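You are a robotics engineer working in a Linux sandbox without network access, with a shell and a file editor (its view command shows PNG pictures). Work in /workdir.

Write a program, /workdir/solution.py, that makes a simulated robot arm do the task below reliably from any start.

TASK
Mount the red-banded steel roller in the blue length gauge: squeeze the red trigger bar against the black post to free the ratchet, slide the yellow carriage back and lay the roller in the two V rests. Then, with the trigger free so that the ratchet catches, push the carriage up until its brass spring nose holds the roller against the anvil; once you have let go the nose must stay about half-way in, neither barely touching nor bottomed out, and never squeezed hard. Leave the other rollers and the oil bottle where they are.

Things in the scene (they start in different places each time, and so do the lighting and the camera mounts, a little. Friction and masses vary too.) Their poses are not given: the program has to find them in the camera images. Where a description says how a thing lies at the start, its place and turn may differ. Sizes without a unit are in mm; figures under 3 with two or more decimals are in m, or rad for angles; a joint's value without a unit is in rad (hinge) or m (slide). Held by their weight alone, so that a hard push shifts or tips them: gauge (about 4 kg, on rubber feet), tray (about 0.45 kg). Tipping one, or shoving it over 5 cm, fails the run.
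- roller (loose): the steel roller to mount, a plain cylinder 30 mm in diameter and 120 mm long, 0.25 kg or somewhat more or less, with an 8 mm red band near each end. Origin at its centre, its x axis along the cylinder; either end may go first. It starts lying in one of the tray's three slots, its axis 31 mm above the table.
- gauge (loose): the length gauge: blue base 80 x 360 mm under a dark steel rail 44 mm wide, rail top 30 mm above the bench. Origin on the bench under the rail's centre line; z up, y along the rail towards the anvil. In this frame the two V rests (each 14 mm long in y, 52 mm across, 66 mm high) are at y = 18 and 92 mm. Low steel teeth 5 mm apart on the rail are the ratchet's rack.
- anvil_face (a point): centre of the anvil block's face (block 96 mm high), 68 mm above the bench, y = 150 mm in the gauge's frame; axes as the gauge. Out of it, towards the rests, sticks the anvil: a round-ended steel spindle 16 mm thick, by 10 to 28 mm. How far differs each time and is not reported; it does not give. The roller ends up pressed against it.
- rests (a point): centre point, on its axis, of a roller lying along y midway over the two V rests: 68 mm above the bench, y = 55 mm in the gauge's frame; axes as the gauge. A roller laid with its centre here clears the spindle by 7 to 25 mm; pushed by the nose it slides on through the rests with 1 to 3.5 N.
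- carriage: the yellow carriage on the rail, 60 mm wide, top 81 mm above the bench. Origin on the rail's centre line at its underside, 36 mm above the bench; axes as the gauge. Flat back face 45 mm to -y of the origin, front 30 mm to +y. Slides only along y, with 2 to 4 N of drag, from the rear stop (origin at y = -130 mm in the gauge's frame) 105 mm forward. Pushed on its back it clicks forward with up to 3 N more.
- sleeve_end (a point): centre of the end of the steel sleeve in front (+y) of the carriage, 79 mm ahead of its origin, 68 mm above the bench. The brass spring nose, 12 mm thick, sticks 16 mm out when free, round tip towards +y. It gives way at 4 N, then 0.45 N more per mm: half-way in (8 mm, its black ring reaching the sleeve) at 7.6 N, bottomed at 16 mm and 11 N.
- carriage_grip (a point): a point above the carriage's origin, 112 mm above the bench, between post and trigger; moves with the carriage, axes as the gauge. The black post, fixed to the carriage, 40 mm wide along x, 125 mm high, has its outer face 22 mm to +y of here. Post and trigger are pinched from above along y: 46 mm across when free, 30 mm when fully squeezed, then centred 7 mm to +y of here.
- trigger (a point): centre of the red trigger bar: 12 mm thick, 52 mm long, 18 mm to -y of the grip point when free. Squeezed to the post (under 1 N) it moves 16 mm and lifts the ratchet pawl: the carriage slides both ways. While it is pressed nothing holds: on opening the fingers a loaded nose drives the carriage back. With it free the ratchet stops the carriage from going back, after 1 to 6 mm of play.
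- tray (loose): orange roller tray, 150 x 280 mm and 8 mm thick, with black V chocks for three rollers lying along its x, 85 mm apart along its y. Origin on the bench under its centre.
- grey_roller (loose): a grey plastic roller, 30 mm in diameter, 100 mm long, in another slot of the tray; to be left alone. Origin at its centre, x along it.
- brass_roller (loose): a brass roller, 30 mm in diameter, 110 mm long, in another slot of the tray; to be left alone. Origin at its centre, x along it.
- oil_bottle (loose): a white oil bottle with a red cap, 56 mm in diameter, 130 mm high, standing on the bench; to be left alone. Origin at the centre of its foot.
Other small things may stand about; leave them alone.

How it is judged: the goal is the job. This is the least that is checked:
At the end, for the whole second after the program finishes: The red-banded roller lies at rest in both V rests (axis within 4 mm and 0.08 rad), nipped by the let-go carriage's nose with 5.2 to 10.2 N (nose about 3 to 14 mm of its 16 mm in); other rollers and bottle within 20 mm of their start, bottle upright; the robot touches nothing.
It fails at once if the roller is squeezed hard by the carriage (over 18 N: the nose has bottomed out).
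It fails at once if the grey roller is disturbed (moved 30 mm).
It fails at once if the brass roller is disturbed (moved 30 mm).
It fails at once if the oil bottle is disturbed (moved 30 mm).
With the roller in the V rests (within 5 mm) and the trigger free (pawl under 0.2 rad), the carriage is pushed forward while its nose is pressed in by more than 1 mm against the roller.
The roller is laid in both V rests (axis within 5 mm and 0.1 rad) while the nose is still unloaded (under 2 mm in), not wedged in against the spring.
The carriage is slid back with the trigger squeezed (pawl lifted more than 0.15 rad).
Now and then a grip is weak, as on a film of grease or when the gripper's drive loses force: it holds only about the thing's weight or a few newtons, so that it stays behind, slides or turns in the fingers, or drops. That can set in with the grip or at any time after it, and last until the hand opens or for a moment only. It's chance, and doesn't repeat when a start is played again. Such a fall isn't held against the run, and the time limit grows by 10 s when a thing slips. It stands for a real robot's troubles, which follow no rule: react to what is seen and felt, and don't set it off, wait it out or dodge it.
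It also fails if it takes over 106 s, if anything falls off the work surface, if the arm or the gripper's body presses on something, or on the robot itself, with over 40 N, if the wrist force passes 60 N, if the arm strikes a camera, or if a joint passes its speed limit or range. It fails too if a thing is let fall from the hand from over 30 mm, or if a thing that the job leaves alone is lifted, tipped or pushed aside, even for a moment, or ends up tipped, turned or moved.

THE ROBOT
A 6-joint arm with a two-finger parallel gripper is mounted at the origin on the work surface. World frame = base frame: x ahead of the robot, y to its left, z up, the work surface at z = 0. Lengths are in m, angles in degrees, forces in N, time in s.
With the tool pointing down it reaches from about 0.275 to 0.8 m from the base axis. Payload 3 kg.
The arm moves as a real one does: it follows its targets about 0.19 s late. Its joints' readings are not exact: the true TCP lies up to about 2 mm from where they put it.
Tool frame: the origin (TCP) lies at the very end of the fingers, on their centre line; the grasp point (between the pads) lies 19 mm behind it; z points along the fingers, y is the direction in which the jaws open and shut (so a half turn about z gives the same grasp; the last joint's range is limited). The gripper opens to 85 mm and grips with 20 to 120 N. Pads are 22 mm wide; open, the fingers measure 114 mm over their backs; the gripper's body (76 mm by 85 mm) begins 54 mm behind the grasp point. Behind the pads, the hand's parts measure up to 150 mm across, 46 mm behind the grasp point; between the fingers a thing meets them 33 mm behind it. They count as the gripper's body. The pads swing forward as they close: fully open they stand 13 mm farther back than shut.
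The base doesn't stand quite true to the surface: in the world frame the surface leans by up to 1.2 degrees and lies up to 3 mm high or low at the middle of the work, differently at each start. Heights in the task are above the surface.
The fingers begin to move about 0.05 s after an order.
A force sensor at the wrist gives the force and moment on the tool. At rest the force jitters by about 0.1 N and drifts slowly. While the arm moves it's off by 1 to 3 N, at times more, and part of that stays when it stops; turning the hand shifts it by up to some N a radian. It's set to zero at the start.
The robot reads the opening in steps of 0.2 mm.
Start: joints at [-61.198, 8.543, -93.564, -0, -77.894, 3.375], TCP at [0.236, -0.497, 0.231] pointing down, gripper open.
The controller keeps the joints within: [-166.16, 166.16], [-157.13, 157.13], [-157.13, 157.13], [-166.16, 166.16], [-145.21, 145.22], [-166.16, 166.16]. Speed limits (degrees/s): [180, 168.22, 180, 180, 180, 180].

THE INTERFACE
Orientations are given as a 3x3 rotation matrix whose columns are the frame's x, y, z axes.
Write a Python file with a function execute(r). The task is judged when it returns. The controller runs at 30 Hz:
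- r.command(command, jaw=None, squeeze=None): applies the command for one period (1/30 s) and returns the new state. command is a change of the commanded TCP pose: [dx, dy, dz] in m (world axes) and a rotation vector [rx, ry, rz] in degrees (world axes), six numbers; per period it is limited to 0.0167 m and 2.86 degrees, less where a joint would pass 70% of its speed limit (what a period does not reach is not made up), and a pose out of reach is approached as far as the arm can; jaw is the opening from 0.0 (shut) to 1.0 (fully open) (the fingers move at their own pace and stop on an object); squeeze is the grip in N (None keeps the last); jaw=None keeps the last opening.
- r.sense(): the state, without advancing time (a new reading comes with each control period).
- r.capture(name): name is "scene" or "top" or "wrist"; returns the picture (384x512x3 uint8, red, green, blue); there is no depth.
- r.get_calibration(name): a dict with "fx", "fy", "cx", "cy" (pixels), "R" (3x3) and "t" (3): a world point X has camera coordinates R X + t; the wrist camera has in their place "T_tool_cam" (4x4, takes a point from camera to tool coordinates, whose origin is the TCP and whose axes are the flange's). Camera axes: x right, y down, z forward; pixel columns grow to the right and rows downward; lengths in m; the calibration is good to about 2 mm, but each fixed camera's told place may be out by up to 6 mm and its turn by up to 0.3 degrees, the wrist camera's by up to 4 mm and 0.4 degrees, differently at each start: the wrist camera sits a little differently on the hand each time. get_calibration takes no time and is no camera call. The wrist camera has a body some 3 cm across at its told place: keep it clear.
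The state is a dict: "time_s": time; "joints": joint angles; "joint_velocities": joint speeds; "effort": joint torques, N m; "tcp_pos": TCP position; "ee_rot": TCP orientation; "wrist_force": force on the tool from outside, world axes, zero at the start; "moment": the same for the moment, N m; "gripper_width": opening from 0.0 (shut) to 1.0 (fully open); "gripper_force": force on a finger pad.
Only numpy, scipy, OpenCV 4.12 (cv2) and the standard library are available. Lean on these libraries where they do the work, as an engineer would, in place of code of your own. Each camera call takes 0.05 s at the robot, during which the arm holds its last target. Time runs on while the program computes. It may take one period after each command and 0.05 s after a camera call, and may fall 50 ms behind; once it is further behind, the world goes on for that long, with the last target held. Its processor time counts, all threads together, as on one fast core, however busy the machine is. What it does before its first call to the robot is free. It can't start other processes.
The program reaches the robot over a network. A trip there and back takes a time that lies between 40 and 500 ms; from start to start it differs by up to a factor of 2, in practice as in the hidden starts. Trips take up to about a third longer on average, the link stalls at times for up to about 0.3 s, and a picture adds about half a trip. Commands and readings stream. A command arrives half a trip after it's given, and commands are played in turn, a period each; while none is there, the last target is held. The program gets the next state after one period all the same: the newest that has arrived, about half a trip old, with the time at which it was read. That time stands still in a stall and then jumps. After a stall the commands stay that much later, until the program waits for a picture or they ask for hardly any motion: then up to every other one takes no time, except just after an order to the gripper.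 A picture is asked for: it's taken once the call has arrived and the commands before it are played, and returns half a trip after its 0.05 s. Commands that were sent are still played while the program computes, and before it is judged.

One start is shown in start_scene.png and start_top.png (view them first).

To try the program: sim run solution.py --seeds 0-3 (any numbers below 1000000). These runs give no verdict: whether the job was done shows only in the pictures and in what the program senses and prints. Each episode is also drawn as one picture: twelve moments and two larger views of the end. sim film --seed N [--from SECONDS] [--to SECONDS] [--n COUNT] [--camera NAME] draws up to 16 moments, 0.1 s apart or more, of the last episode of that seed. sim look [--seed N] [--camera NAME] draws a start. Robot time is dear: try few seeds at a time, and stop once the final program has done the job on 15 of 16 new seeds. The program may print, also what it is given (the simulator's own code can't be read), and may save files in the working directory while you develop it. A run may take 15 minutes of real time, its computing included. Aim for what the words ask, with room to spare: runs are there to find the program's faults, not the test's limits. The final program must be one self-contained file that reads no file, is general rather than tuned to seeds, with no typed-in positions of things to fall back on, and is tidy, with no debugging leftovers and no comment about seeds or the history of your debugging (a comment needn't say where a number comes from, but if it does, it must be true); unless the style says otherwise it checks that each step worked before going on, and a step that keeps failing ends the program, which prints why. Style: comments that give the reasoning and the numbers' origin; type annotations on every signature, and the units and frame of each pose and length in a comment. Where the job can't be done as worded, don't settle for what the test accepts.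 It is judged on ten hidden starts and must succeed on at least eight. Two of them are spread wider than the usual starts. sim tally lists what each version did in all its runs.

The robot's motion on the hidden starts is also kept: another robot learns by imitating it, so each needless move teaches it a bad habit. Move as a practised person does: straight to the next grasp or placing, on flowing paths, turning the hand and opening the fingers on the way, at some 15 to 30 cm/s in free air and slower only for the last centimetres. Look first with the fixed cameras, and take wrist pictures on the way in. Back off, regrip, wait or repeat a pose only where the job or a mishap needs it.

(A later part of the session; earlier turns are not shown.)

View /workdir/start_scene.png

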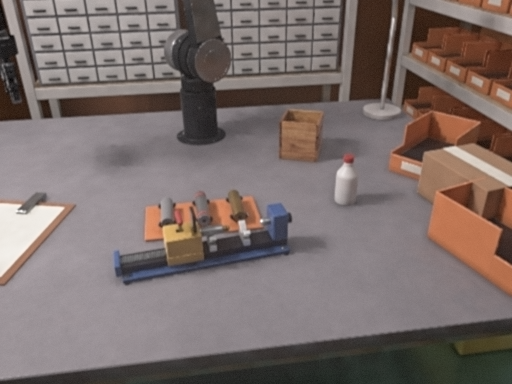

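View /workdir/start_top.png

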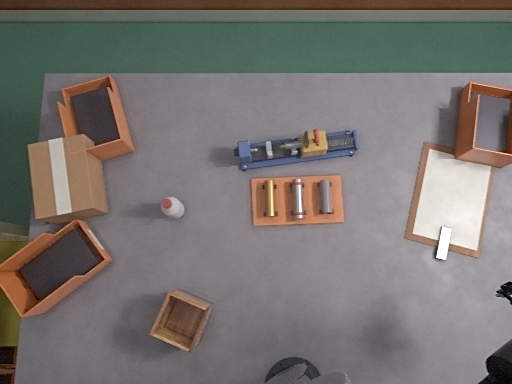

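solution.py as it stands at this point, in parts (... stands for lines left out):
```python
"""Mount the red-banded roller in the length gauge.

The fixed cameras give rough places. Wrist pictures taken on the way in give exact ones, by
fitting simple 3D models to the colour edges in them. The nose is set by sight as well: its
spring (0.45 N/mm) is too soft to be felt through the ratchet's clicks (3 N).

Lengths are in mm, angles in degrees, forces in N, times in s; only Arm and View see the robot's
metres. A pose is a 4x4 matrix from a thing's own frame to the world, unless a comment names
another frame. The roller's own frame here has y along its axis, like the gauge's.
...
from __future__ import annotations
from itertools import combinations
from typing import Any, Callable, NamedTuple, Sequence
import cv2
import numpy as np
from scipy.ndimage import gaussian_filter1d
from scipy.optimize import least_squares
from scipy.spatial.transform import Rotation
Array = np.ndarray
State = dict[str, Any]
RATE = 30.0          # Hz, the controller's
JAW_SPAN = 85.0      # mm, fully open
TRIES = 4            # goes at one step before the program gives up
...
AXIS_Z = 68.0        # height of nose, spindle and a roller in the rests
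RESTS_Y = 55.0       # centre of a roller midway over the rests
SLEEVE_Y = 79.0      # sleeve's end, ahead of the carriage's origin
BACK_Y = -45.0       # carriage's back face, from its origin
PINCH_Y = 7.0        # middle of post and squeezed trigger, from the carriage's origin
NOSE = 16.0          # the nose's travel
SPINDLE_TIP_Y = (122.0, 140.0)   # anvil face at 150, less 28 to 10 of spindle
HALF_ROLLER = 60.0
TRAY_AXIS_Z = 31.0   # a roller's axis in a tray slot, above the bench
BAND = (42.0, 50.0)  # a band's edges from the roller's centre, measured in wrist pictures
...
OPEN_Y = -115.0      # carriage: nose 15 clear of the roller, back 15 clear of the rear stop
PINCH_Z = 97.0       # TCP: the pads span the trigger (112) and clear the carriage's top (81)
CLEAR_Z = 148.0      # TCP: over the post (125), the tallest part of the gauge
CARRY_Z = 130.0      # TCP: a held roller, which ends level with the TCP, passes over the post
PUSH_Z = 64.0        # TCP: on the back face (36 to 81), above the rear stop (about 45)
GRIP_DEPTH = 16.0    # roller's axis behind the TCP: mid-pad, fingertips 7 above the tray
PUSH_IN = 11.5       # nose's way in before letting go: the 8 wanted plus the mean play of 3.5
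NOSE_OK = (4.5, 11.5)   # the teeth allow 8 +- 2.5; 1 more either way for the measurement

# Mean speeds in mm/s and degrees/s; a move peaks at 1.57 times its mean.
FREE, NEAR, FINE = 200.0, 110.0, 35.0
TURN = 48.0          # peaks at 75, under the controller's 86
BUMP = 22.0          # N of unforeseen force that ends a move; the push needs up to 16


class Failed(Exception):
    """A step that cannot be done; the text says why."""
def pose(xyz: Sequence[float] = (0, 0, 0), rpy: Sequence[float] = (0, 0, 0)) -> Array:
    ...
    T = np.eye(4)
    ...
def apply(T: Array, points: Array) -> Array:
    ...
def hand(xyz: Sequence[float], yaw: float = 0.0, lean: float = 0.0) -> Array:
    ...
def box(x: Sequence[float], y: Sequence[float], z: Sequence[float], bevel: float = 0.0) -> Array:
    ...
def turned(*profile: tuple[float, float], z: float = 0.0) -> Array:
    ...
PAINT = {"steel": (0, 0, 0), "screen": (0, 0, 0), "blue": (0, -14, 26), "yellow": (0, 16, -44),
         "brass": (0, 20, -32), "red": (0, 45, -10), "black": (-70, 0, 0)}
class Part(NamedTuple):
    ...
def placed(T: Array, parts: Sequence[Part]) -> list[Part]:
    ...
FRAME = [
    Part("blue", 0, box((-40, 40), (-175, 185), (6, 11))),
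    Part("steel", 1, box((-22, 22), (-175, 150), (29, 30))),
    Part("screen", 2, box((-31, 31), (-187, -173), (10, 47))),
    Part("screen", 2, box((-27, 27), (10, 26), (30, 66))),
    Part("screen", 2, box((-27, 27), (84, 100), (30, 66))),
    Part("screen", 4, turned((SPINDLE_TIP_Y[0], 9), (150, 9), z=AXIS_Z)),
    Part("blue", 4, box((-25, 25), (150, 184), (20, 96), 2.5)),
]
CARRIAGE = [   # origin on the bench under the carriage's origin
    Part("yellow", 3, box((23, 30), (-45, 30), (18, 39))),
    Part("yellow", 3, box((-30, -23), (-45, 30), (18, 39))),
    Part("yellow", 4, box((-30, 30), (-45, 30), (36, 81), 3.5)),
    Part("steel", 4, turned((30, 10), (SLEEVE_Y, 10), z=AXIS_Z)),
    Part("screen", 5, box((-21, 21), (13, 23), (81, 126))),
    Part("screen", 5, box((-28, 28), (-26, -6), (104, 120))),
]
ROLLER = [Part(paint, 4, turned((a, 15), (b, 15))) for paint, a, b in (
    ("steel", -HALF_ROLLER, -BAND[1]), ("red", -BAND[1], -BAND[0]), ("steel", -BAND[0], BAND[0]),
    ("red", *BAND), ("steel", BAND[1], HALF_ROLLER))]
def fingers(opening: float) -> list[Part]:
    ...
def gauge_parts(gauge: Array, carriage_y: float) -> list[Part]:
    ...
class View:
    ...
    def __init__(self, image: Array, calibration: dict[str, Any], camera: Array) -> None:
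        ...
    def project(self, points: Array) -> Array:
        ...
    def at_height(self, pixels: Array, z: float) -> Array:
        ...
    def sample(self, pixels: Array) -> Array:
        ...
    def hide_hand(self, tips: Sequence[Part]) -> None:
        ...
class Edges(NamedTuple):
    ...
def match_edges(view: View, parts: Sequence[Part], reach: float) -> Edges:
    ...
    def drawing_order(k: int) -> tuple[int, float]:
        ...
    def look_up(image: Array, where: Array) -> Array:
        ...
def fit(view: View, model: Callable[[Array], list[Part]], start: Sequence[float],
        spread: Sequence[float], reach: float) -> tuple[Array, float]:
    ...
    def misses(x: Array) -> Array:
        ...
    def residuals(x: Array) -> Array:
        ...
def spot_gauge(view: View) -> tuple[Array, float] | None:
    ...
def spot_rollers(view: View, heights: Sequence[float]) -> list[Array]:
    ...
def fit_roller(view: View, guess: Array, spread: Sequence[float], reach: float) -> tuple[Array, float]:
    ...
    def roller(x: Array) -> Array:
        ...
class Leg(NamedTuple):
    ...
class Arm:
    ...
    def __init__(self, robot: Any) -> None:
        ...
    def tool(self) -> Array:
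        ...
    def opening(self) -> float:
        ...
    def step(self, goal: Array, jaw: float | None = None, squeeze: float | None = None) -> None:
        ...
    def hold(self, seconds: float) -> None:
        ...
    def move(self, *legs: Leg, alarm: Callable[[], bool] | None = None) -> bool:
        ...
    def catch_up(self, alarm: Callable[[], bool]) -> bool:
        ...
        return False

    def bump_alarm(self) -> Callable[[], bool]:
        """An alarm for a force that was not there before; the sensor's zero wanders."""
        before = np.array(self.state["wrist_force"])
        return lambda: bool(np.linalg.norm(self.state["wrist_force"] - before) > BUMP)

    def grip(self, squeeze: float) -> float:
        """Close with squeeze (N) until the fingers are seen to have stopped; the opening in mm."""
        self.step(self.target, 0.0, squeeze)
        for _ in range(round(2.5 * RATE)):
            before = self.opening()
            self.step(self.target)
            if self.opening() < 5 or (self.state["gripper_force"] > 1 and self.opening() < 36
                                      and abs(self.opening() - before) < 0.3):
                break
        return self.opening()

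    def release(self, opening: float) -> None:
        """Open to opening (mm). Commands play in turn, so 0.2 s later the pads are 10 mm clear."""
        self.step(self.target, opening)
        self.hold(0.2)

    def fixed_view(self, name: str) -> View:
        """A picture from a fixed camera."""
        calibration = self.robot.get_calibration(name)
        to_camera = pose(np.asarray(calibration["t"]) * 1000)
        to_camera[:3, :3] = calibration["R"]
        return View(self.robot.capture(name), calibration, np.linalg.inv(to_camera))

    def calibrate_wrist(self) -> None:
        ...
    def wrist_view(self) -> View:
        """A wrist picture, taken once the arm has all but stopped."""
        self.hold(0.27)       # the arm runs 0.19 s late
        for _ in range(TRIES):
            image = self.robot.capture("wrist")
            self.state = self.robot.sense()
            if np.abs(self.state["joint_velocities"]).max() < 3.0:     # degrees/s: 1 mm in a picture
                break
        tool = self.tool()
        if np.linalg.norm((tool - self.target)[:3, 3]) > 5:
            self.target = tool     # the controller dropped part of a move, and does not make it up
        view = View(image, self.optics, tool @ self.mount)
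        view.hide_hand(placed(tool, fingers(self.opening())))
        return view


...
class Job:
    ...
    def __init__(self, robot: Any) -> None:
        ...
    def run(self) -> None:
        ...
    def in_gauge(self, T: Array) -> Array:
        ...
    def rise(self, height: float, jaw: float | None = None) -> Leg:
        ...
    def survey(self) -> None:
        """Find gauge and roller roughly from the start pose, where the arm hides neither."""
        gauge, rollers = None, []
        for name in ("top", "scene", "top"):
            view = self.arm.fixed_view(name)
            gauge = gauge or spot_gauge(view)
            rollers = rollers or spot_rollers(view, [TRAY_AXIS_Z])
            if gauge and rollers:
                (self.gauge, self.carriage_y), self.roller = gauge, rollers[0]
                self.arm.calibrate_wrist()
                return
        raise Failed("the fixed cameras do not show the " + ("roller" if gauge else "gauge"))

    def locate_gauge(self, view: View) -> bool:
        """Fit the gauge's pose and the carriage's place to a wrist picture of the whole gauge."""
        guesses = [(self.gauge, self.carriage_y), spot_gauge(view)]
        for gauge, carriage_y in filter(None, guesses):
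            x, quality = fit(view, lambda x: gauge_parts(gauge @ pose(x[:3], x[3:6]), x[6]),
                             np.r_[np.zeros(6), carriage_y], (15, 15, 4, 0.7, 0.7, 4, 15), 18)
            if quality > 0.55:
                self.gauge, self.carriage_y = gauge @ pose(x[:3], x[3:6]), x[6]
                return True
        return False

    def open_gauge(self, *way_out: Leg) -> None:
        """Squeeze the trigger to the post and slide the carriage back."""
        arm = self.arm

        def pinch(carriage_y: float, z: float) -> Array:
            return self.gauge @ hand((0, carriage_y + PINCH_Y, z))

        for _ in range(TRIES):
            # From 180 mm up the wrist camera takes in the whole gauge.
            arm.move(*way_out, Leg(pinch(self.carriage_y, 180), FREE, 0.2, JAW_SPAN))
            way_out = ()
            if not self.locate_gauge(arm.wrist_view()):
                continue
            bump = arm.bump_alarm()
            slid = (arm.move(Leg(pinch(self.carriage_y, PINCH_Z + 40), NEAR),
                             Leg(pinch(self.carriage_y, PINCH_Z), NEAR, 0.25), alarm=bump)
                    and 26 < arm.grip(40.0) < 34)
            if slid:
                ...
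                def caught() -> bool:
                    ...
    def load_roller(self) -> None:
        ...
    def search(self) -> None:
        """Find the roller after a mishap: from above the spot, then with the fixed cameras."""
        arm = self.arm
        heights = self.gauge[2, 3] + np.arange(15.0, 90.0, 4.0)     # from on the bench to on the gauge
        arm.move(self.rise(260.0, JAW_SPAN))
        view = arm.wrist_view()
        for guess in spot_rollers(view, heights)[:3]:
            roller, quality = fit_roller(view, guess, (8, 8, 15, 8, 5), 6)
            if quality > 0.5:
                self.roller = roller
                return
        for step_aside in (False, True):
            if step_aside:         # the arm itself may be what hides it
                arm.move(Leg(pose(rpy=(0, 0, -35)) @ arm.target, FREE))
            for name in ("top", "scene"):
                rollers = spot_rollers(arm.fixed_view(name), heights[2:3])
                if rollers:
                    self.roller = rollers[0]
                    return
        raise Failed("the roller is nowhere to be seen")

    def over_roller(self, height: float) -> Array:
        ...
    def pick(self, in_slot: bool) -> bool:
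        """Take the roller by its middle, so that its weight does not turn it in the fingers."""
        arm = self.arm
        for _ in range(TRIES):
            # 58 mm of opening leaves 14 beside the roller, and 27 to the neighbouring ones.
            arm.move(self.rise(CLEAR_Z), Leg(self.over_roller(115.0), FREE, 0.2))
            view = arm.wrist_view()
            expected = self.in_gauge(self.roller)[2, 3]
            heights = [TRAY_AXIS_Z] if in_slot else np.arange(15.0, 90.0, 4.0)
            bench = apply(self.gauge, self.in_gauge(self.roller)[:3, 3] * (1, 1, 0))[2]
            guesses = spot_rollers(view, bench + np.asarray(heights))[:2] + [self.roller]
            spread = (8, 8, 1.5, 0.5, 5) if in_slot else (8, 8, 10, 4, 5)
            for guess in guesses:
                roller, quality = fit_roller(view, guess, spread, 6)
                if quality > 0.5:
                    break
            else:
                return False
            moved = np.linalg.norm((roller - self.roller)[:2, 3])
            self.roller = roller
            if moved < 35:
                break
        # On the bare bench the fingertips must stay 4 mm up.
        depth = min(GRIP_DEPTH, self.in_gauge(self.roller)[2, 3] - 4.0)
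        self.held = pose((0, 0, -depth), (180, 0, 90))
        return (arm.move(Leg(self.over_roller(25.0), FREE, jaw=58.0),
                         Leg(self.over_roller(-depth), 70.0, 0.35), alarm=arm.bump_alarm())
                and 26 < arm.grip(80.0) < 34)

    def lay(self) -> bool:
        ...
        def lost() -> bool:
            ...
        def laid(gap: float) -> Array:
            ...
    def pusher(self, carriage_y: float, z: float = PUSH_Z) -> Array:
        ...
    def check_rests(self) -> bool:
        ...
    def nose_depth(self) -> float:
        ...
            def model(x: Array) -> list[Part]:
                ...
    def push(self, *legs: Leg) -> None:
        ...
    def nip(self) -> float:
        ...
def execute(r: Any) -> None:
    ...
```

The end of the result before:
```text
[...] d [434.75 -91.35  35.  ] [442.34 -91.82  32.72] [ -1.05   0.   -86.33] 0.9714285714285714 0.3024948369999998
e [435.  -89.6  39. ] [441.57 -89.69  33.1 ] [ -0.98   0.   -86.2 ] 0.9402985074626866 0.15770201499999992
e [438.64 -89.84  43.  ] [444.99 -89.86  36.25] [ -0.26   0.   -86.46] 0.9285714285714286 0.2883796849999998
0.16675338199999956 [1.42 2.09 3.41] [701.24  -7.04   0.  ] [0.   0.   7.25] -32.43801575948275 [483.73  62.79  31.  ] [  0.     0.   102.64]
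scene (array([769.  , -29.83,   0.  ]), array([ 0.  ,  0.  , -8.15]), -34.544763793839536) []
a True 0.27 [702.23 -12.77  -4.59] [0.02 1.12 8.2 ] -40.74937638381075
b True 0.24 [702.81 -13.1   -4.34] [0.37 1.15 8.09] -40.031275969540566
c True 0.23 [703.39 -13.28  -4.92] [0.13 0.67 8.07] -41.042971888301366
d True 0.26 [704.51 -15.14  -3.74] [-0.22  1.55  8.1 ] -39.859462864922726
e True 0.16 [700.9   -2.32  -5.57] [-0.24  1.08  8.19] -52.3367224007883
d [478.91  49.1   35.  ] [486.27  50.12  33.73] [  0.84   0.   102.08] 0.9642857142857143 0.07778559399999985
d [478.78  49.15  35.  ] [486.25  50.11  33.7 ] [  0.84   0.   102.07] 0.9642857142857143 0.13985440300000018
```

```bash
cd /workdir; python3 - <<'E'
s=open('/workdir/solution.py').read()
s=s.replace('''        gauge, rollers = None, []
        for name in ("top", "scene", "top"):
            view = self.arm.fixed_view(name)
            gauge = gauge or spot_gauge(view)
            rollers = rollers or spot_rollers(view, [TRAY_AXIS_Z])
''','''        for _ in range(TRIES):
            view = self.arm.top_view()
            gauge, rollers = spot_gauge(view), spot_rollers(view, [TRAY_AXIS_Z])
''').replace('"the fixed cameras do not show the "','"the top camera does not show the "')
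s=s.replace('''            for name in ("top", "scene"):
                rollers = spot_rollers(arm.fixed_view(name), heights[2:3])
                if rollers:
                    self.roller = rollers[0]
                    return
''','''            rollers = spot_rollers(arm.top_view(), heights[2:3])
            if rollers:
                self.roller = rollers[0]
                return
''').replace("then with the fixed cameras","then with the top camera").replace("The fixed cameras give rough","The top camera gives rough")
s=s.replace('''    def fixed_view(self, name: str) -> View:
        """A picture from a fixed camera."""
        calibration = self.robot.get_calibration(name)''','''    def top_view(self) -> View:
        """A picture from the fixed camera overhead."""
        calibration = self.robot.get_calibration("top")''').replace("self.robot.capture(name)",'self.robot.capture("top")')
open('/workdir/solution.py','w').write(s)
E
cat > tail.txt <<'E'

_exec=execute
def execute(r):
    import pickle, traceback
    np.set_printoptions(precision=2,suppress=True,linewidth=170)
    L=dict(log=[],pics=[],cal={n:r.get_calibration(n) for n in ('top','wrist')},ev=[])
    class W:
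        def sense(s): return r.sense()
        def get_calibration(s,n): return r.get_calibration(n)
        def command(s,c,j=None,q=None):
            st=r.command(c,j,q); L['log'].append((np.array(c),j,st)); return st
        def capture(s,n):
            im=r.capture(n); L['pics'].append((n,im,r.sense(),len(L['log']))); return im
    def wrap(name):
        f=getattr(Job,name)
        def g(self,*a,**k):
            out=f(self,*a,**k); t=r.sense()['time_s']
            L['ev'].append((name,t,len(L['pics']),self.gauge.copy(),self.carriage_y,self.roller.copy(),self.arm.mount.copy(),out))
            if name=='survey': print('cam',self.arm.mount[:3,3]-np.array(L['cal']['wrist']['T_tool_cam'])[:3,3]*1000); L['id']='%d_%d'%(self.gauge[0,3],self.gauge[1,3])
            print('[%.1f]'%t,name,out,*((self.gauge[:3,3],Rotation.from_matrix(self.gauge[:3,:3]).as_euler('xyz',degrees=True),round(self.carriage_y,1)) if name=='locate_gauge' else (self.in_gauge(self.roller)[:3,3],) if name in('pick','search') else ()))
            return out
        setattr(Job,name,g)
    for n in 'survey locate_gauge open_gauge pick lay check_rests nip search'.split(): wrap(n)
    try: _exec(W())
    except Exception: print(traceback.format_exc())
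    print('id',L.get('id')); pickle.dump(L,open('d/r_%s.pkl'%L.get('id'),'wb'))
E
cat > go.sh <<'E'
cd /workdir; cat solution.py ${2:-} tail.txt > dev.py; sim run dev.py --seeds $1
E
bash go.sh 0-1
```

```text
seed 0: ran (15.3 s, 0.31 s of it while the program computed)
  peaks (forces smoothed over 0.04 s; joint_speed as a share of its limit): {'wrist_N': 34.58, 'joint_speed': 0.18}
  printed:
    cam [ 1.97 -1.82  3.82]
    [0.5] survey None
    [4.0] locate_gauge True [654.03 -54.17  -0.73] [ 0.85  0.31 -7.79] -44.8
    The carriage did not come back; taking the trigger again.
    [6.8] locate_gauge True [653.65 -54.83   0.44] [ 0.87  0.38 -7.81] -44.0
    The carriage did not come back; taking the trigger again.
    [9.6] locate_gauge True [653.45 -54.52   0.13] [ 1.07  0.41 -7.83] -44.8
    The carriage did not come back; taking the trigger again.
    [12.3] locate_gauge True [653.37 -55.19   0.11] [ 0.88  0.44 -7.83] -44.5
    The carriage did not come back; taking the trigger again.
    Stopped: the carriage cannot be slid back.
    id 654_-54
seed 1: ran (15.67 s, 0.2 s of it while the program computed)
  peaks (forces smoothed over 0.04 s; joint_speed as a share of its limit): {'wrist_N': 28.7, 'joint_speed': 0.18}
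  printed:
    cam [1.41 2.09 3.4 ]
    [0.5] survey None
    [4.5] locate_gauge True [702.63 -12.36  -4.71] [-0.11  1.03  8.26] -41.4
    The carriage did not come back; taking the trigger again.
    [7.3] locate_gauge True [701.87 -11.97  -4.13] [-0.02  1.05  8.24] -42.4
    The carriage did not come back; taking the trigger again.
    [10.0] locate_gauge True [701.57 -11.45  -4.58] [-0.16  1.14  8.28] -41.8
    The carriage did not come back; taking the trigger again.
    [12.7] locate_gauge True [701.44 -11.41  -4.88] [-0.01  1.08  8.21] -43.7
    The carriage did not come back; taking the trigger again.
    Stopped: the carriage cannot be slid back.
    id 701_-7
seed 0 drawn, picture: /workdir/pics/film_5_0.png
seed 1 drawn, picture: /workdir/pics/film_5_1.png
2 run
```

```bash
cd /workdir; cat > lg.py <<'E'
import pickle,sys,numpy as np
np.set_printoptions(precision=1,suppress=True,linewidth=170,floatmode='fixed')
L=pickle.load(open(f'd/r_{sys.argv[1]}.pkl','rb')); a,b=map(float,sys.argv[2:4]); k=int(sys.argv[4]) if len(sys.argv)>4 else 1
G=[e for e in L['ev'] if e[0]=='locate_gauge'][0][3]; Gi=np.linalg.inv(G)
for c,j,s in L['log'][::k]:
    if a<=s['time_s']<=b: print('%.2f'%s['time_s'],c[:3]*1000,j,(Gi@np.r_[s['tcp_pos']*1000,1])[:3],s['wrist_force']@G[:3,:3],'%.1f %.1f'%(s['gripper_width']*85,s['gripper_force']))
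E
python3 lg.py 654_-54 4 6.6 2; sim film --seed 0 --from 4.4 --to 6.2 --n 8 --camera wrist
```

```text
4.09 [ 0.1 -0.1 -1.9] None [ -2.5 -35.0 181.9] [-6.0 -2.2 -0.2] 84.9 0.0
4.16 [ 0.2 -0.2 -4.0] None [ -2.5 -35.0 181.8] [-5.9 -2.6 -0.1] 84.9 0.0
4.22 [ 0.2 -0.3 -5.5] None [ -2.5 -35.0 181.8] [-5.8 -2.4 -0.1] 84.9 0.0
4.29 [ 0.2 -0.3 -7.8] None [ -2.5 -34.9 181.7] [-6.0 -2.3 -0.2] 84.9 0.0
4.36 [ 0.2 -0.2 -8.4] None [ -2.6 -35.0 181.1] [-6.0 -2.5 -0.4] 84.9 0.0
4.42 [ 0.1 -0.0 -6.9] None [ -2.4 -35.0 178.9] [-6.8 -2.4  0.3] 84.9 0.0
4.49 [-0.0  0.1 -4.5] None [  0.4 -34.9 174.0] [-5.5 -2.0  0.9] 84.9 0.0
4.56 [-0.0  0.0 -2.7] None [  2.0 -34.1 163.4] [-5.2 -1.5  0.2] 84.9 0.0
4.62 [-0.0  0.0 -0.3] None [  1.7 -32.9 148.5] [-5.0 -2.8  0.0] 84.9 0.0
4.69 [0.0 0.0 0.0] None [  1.3 -33.0 133.2] [-6.4 -3.6  0.0] 84.9 0.0
4.76 [0.0 0.0 0.0] None [  1.0 -33.4 120.0] [-6.0 -3.2 -0.5] 84.9 0.0
4.83 [0.0 0.0 0.0] None [  0.8 -34.0 109.7] [-5.8 -2.6 -1.3] 84.9 0.0
4.89 [0.0 0.0 0.0] None [  0.4 -34.8 103.2] [-5.9 -2.6 -0.6] 78.4 0.0
4.96 [0.0 0.0 0.0] None [  0.2 -35.8 100.2] [-6.2 -2.7 -0.5] 69.5 0.0
5.03 [0.0 0.0 0.0] None [  0.4 -36.5  99.2] [-6.2 -2.8 -0.3] 59.9 0.0
5.09 [0.0 0.0 0.0] None [  0.6 -37.1  99.0] [-6.1 -3.3  0.3] 50.1 0.3
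5.16 [0.0 0.0 0.0] None [  0.7 -37.6  98.8] [-6.5 -3.6  0.2] 40.0 0.3
5.22 [0.0 0.0 0.0] None [  0.6 -38.0  98.6] [-6.2 -6.4  3.4] 29.4 2.0
5.29 [0.0 0.0 0.0] None [  0.8 -37.8  98.9] [-11.0  -4.0  30.3] 21.5 39.4
5.36 [0.0 0.0 0.0] 0.8941176470588236 [  0.7 -37.8  98.9] [-10.9  -1.8  29.4] 21.5 39.9
5.42 [0.0 0.0 0.0] None [  0.8 -37.8  98.9] [-10.9  -1.8  29.3] 21.5 39.9
5.49 [0.0 0.0 0.0] None [  0.8 -37.8  98.9] [-10.8  -1.8  29.4] 21.5 40.0
5.56 [0.0 0.0 0.0] None [  0.7 -38.0  98.9] [-9.0 -8.5 23.4] 24.0 25.4
5.62 [ 0.0 -0.0  1.9] None [  0.5 -38.1  98.5] [-6.2 -2.8 -0.7] 33.4 0.3
5.69 [ 0.0 -0.1  4.3] None [  0.3 -38.1  98.3] [-6.0 -3.1  0.0] 43.4 0.2
5.76 [ 0.0 -0.1  6.1] None [  0.2 -38.1  98.2] [-5.9 -2.6  0.0] 53.2 0.0
5.83 [ 0.0 -0.1  7.2] None [  0.2 -38.1  98.2] [-6.0 -2.6 -0.0] 63.0 0.0
5.89 [ 0.0 -0.1  7.3] None [  0.2 -38.2  98.2] [-6.0 -2.7 -0.0] 72.2 0.0
5.96 [ 0.0 -0.1  6.6] None [ -0.5 -38.2  98.2] [-4.9 -2.6  0.1] 81.1 0.0
6.03 [ 0.0 -0.1  5.0] None [ -3.8 -38.2 101.0] [-6.6 -2.3 -1.3] 84.9 0.0
6.09 [ 0.0 -0.0  2.7] None [ -4.7 -38.0 111.2] [-6.1 -2.2 -1.5] 84.9 0.0
6.16 [ 0.0 -0.0  0.3] None [ -2.9 -37.7 126.3] [-6.7 -2.7  0.3] 84.9 0.0
6.22 [0.0 0.0 0.0] None [ -1.5 -37.4 141.2] [-6.6 -3.9  0.6] 84.9 0.0
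6.29 [0.0 0.0 0.0] None [ -1.0 -37.2 154.1] [-6.7 -3.5  1.1] 84.9 0.0
6.36 [0.0 0.0 0.0] None [ -0.8 -37.0 164.4] [-6.1 -3.1  0.7] 84.9 0.0
6.42 [0.0 0.0 0.0] None [ -0.4 -36.8 171.7] [-6.7 -2.8  0.2] 84.9 0.0
picture: /workdir/pics/part_0_0.png
```

```bash
cd /workdir; sim film --seed 0 --from 4.9 --to 5.5 --n 6 --camera wrist; sim film --seed 0 --from 4.9 --to 5.5 --n 4; ls pics
```

View /workdir/pics/part_0_0.png

View /workdir/pics/film_5_0.png

```text
picture: /workdir/pics/part_1_0.png
picture: /workdir/pics/part_2_0.png
film_1_0.png
film_3_0.png
film_3_1.png
film_5_0.png
film_5_1.png
look_1.png
look_10.png
look_2.png
look_3.png
look_4.png
look_5.png
look_6.png
look_7.png
look_8.png
look_9.png
part_0_0.png
part_1_0.png
part_2_0.png
```

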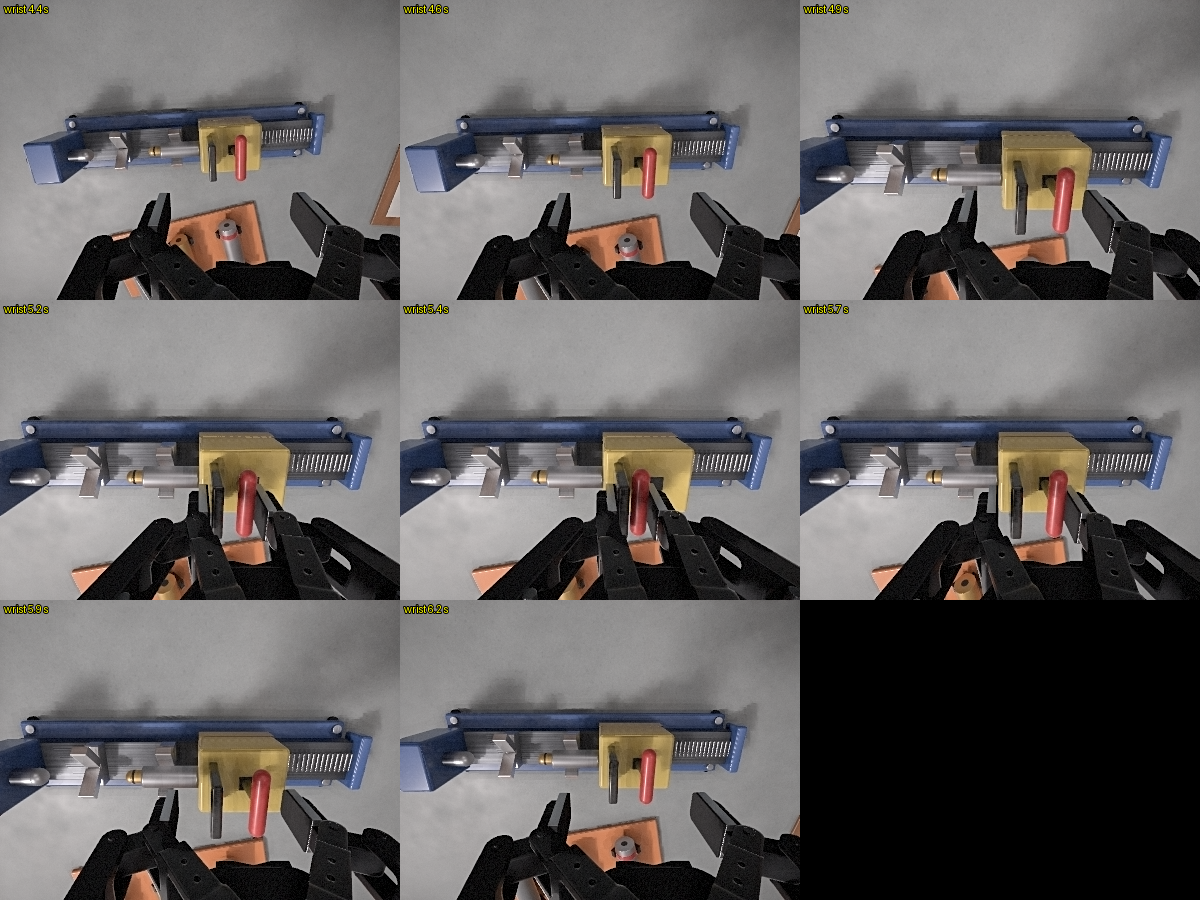

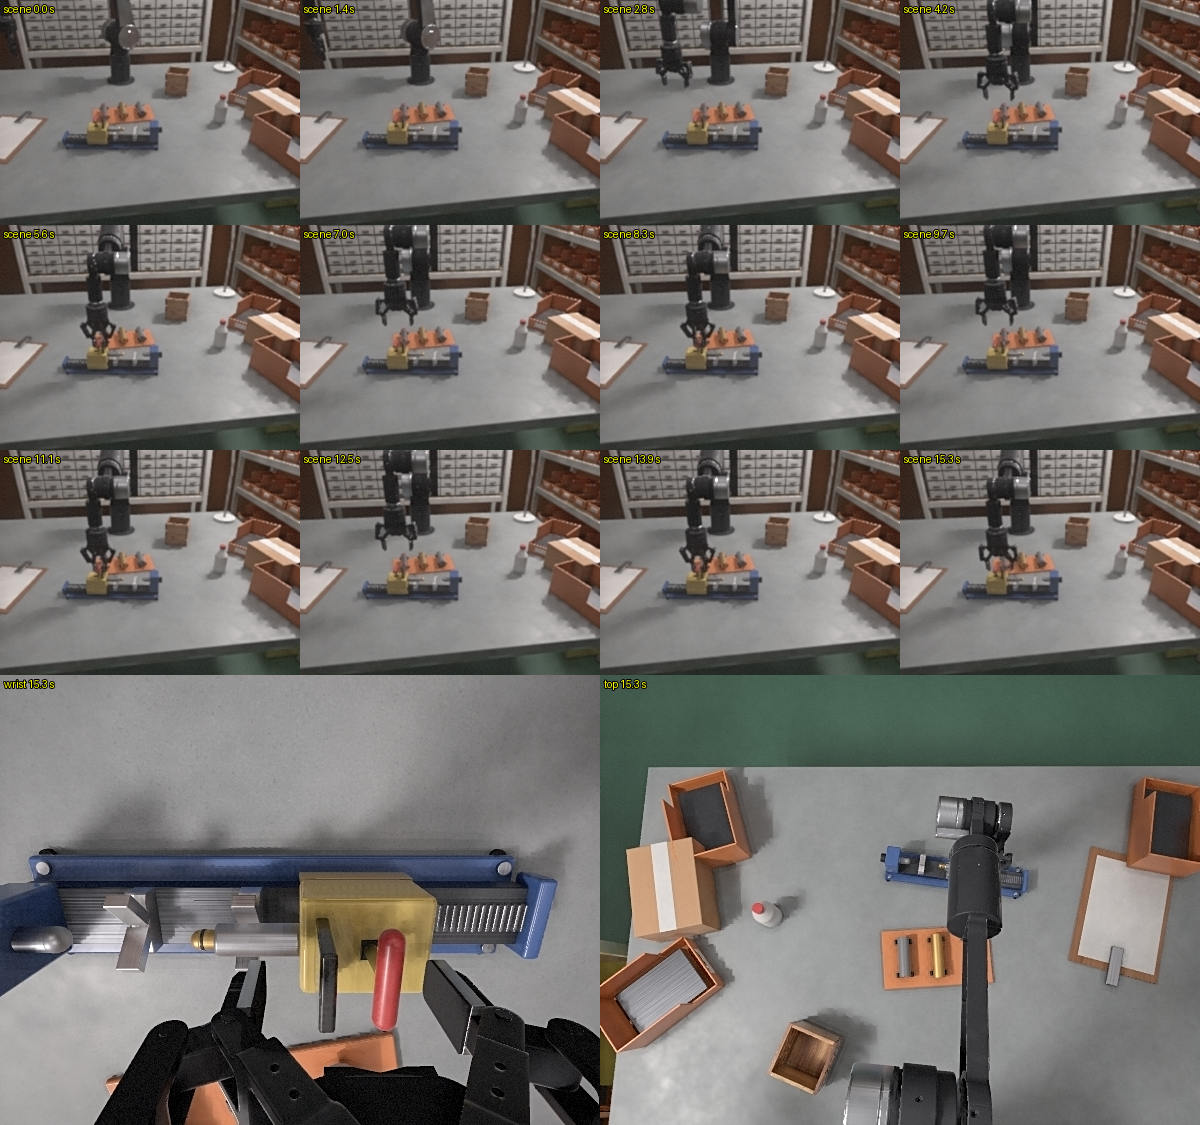

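```bash
cd /workdir; python3 - <<'E'
s=open('/workdir/solution.py').read()
a=s.index('    def grip(self'); b=s.index('    def release(')
s=s[:a]+'''    def grip(self, opening: float, squeeze: float) -> bool:
        """Close to opening (mm) with up to squeeze (N); True once the pads rest on something
        30 mm across, as both the roller and the squeezed trigger with its post are."""
        self.step(self.target, opening, squeeze)
        for _ in range(round(2.0 * RATE)):
            before = self.opening()
            self.step(self.target)
            if self.opening() < 24:
                break
            if self.opening() < 33 and self.state["gripper_force"] > 0.1 and before - self.opening() < 1.0:
                return True
        return False

'''+s[b:]
s=s.replace('''            slid = (arm.move(Leg(pinch(self.carriage_y, PINCH_Z + 40), NEAR),
                             Leg(pinch(self.carriage_y, PINCH_Z), NEAR, 0.25), alarm=bump)
                    and 26 < arm.grip(40.0) < 34)
''','''            # Close to a width, not to a force: the gripper's least 20 N would bend the trigger
            # past its stop.
            slid = arm.move(Leg(pinch(self.carriage_y, PINCH_Z), NEAR), alarm=bump) and arm.grip(29.0, 20.0)
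''').replace("and 26 < arm.grip(80.0) < 34)","and arm.grip(0.0, 80.0))").replace("FREE, NEAR, FINE = 200.0, 110.0, 35.0","FREE, NEAR, FINE = 190.0, 100.0, 35.0")
open('/workdir/solution.py','w').write(s)
E
bash go.sh 0-1
```

```text
seed 0: ran (21.61 s, 0.22 s of it while the program computed)
  peaks (forces smoothed over 0.04 s; joint_speed as a share of its limit): {'wrist_N': 30.2, 'joint_speed': 0.35}
  printed:
    cam [ 1.97 -1.82  3.82]
    [0.5] survey None
    [4.2] locate_gauge True [653.97 -54.15  -0.83] [ 0.9   0.33 -7.81] -44.7
    [7.0] open_gauge None
    [10.3] pick True [-206.51  -60.6    30.84]
    held [[ 1.   -0.   -0.    0.04]
     [ 0.    1.    0.    1.67]
     [ 0.   -0.    1.   -3.23]] 0.6929824561403509
    [13.8] lay True
    rests [-0.26 56.74 68.29 -0.    1.   -0.    0.95]
    [16.0] check_rests True
    nose [  0.62  -0.32  -0.87  -0.45   0.38   0.09 -84.57  62.94] 0.97 7.49
    nose [  1.49  -0.1    1.54  -0.32   0.27   0.15 -83.92  61.38] 0.98 9.71
    [19.6] nip 9.708474703745154
    Done: the nose holds the roller, 9.7 mm of 16 mm in.
    id 654_-54
seed 1: ran (24.18 s, 0.3 s of it while the program computed)
  peaks (forces smoothed over 0.04 s; joint_speed as a share of its limit): {'wrist_N': 25.74, 'joint_speed': 0.42}
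  printed:
    cam [1.41 2.09 3.4 ]
    [0.5] survey None
    [4.6] locate_gauge True [702.6  -12.35  -4.71] [-0.13  1.02  8.27] -41.4
    [7.6] open_gauge None
    [11.3] pick True [-207.52   96.06   32.85]
    held [[ 1.   -0.   -0.   -0.11]
     [ 0.    1.    0.01  1.09]
     [ 0.   -0.01  1.   -2.99]] 0.6554621848739496
    [15.0] lay True
    rests [ 1.27 54.68 68.67 -0.    1.    0.01  0.94]
    [17.2] check_rests True
    nose [  1.07  -0.2   -0.88  -0.35   0.29  -0.02 -82.8   74.08] 0.95 -1.88
    nose [  1.15  -0.17  -0.94  -0.39   0.25  -0.02 -74.88  77.33] 0.94 2.79
    nose [  1.23  -0.18  -0.67  -0.31   0.24   0.04 -67.86  77.2 ] 0.91 9.95
    [22.2] nip 9.94617375210288
    Done: the nose holds the roller, 9.9 mm of 16 mm in.
    id 701_-7
seed 0 drawn, picture: /workdir/pics/film_7_0.png
seed 1 drawn, picture: /workdir/pics/film_7_1.png
2 run
```

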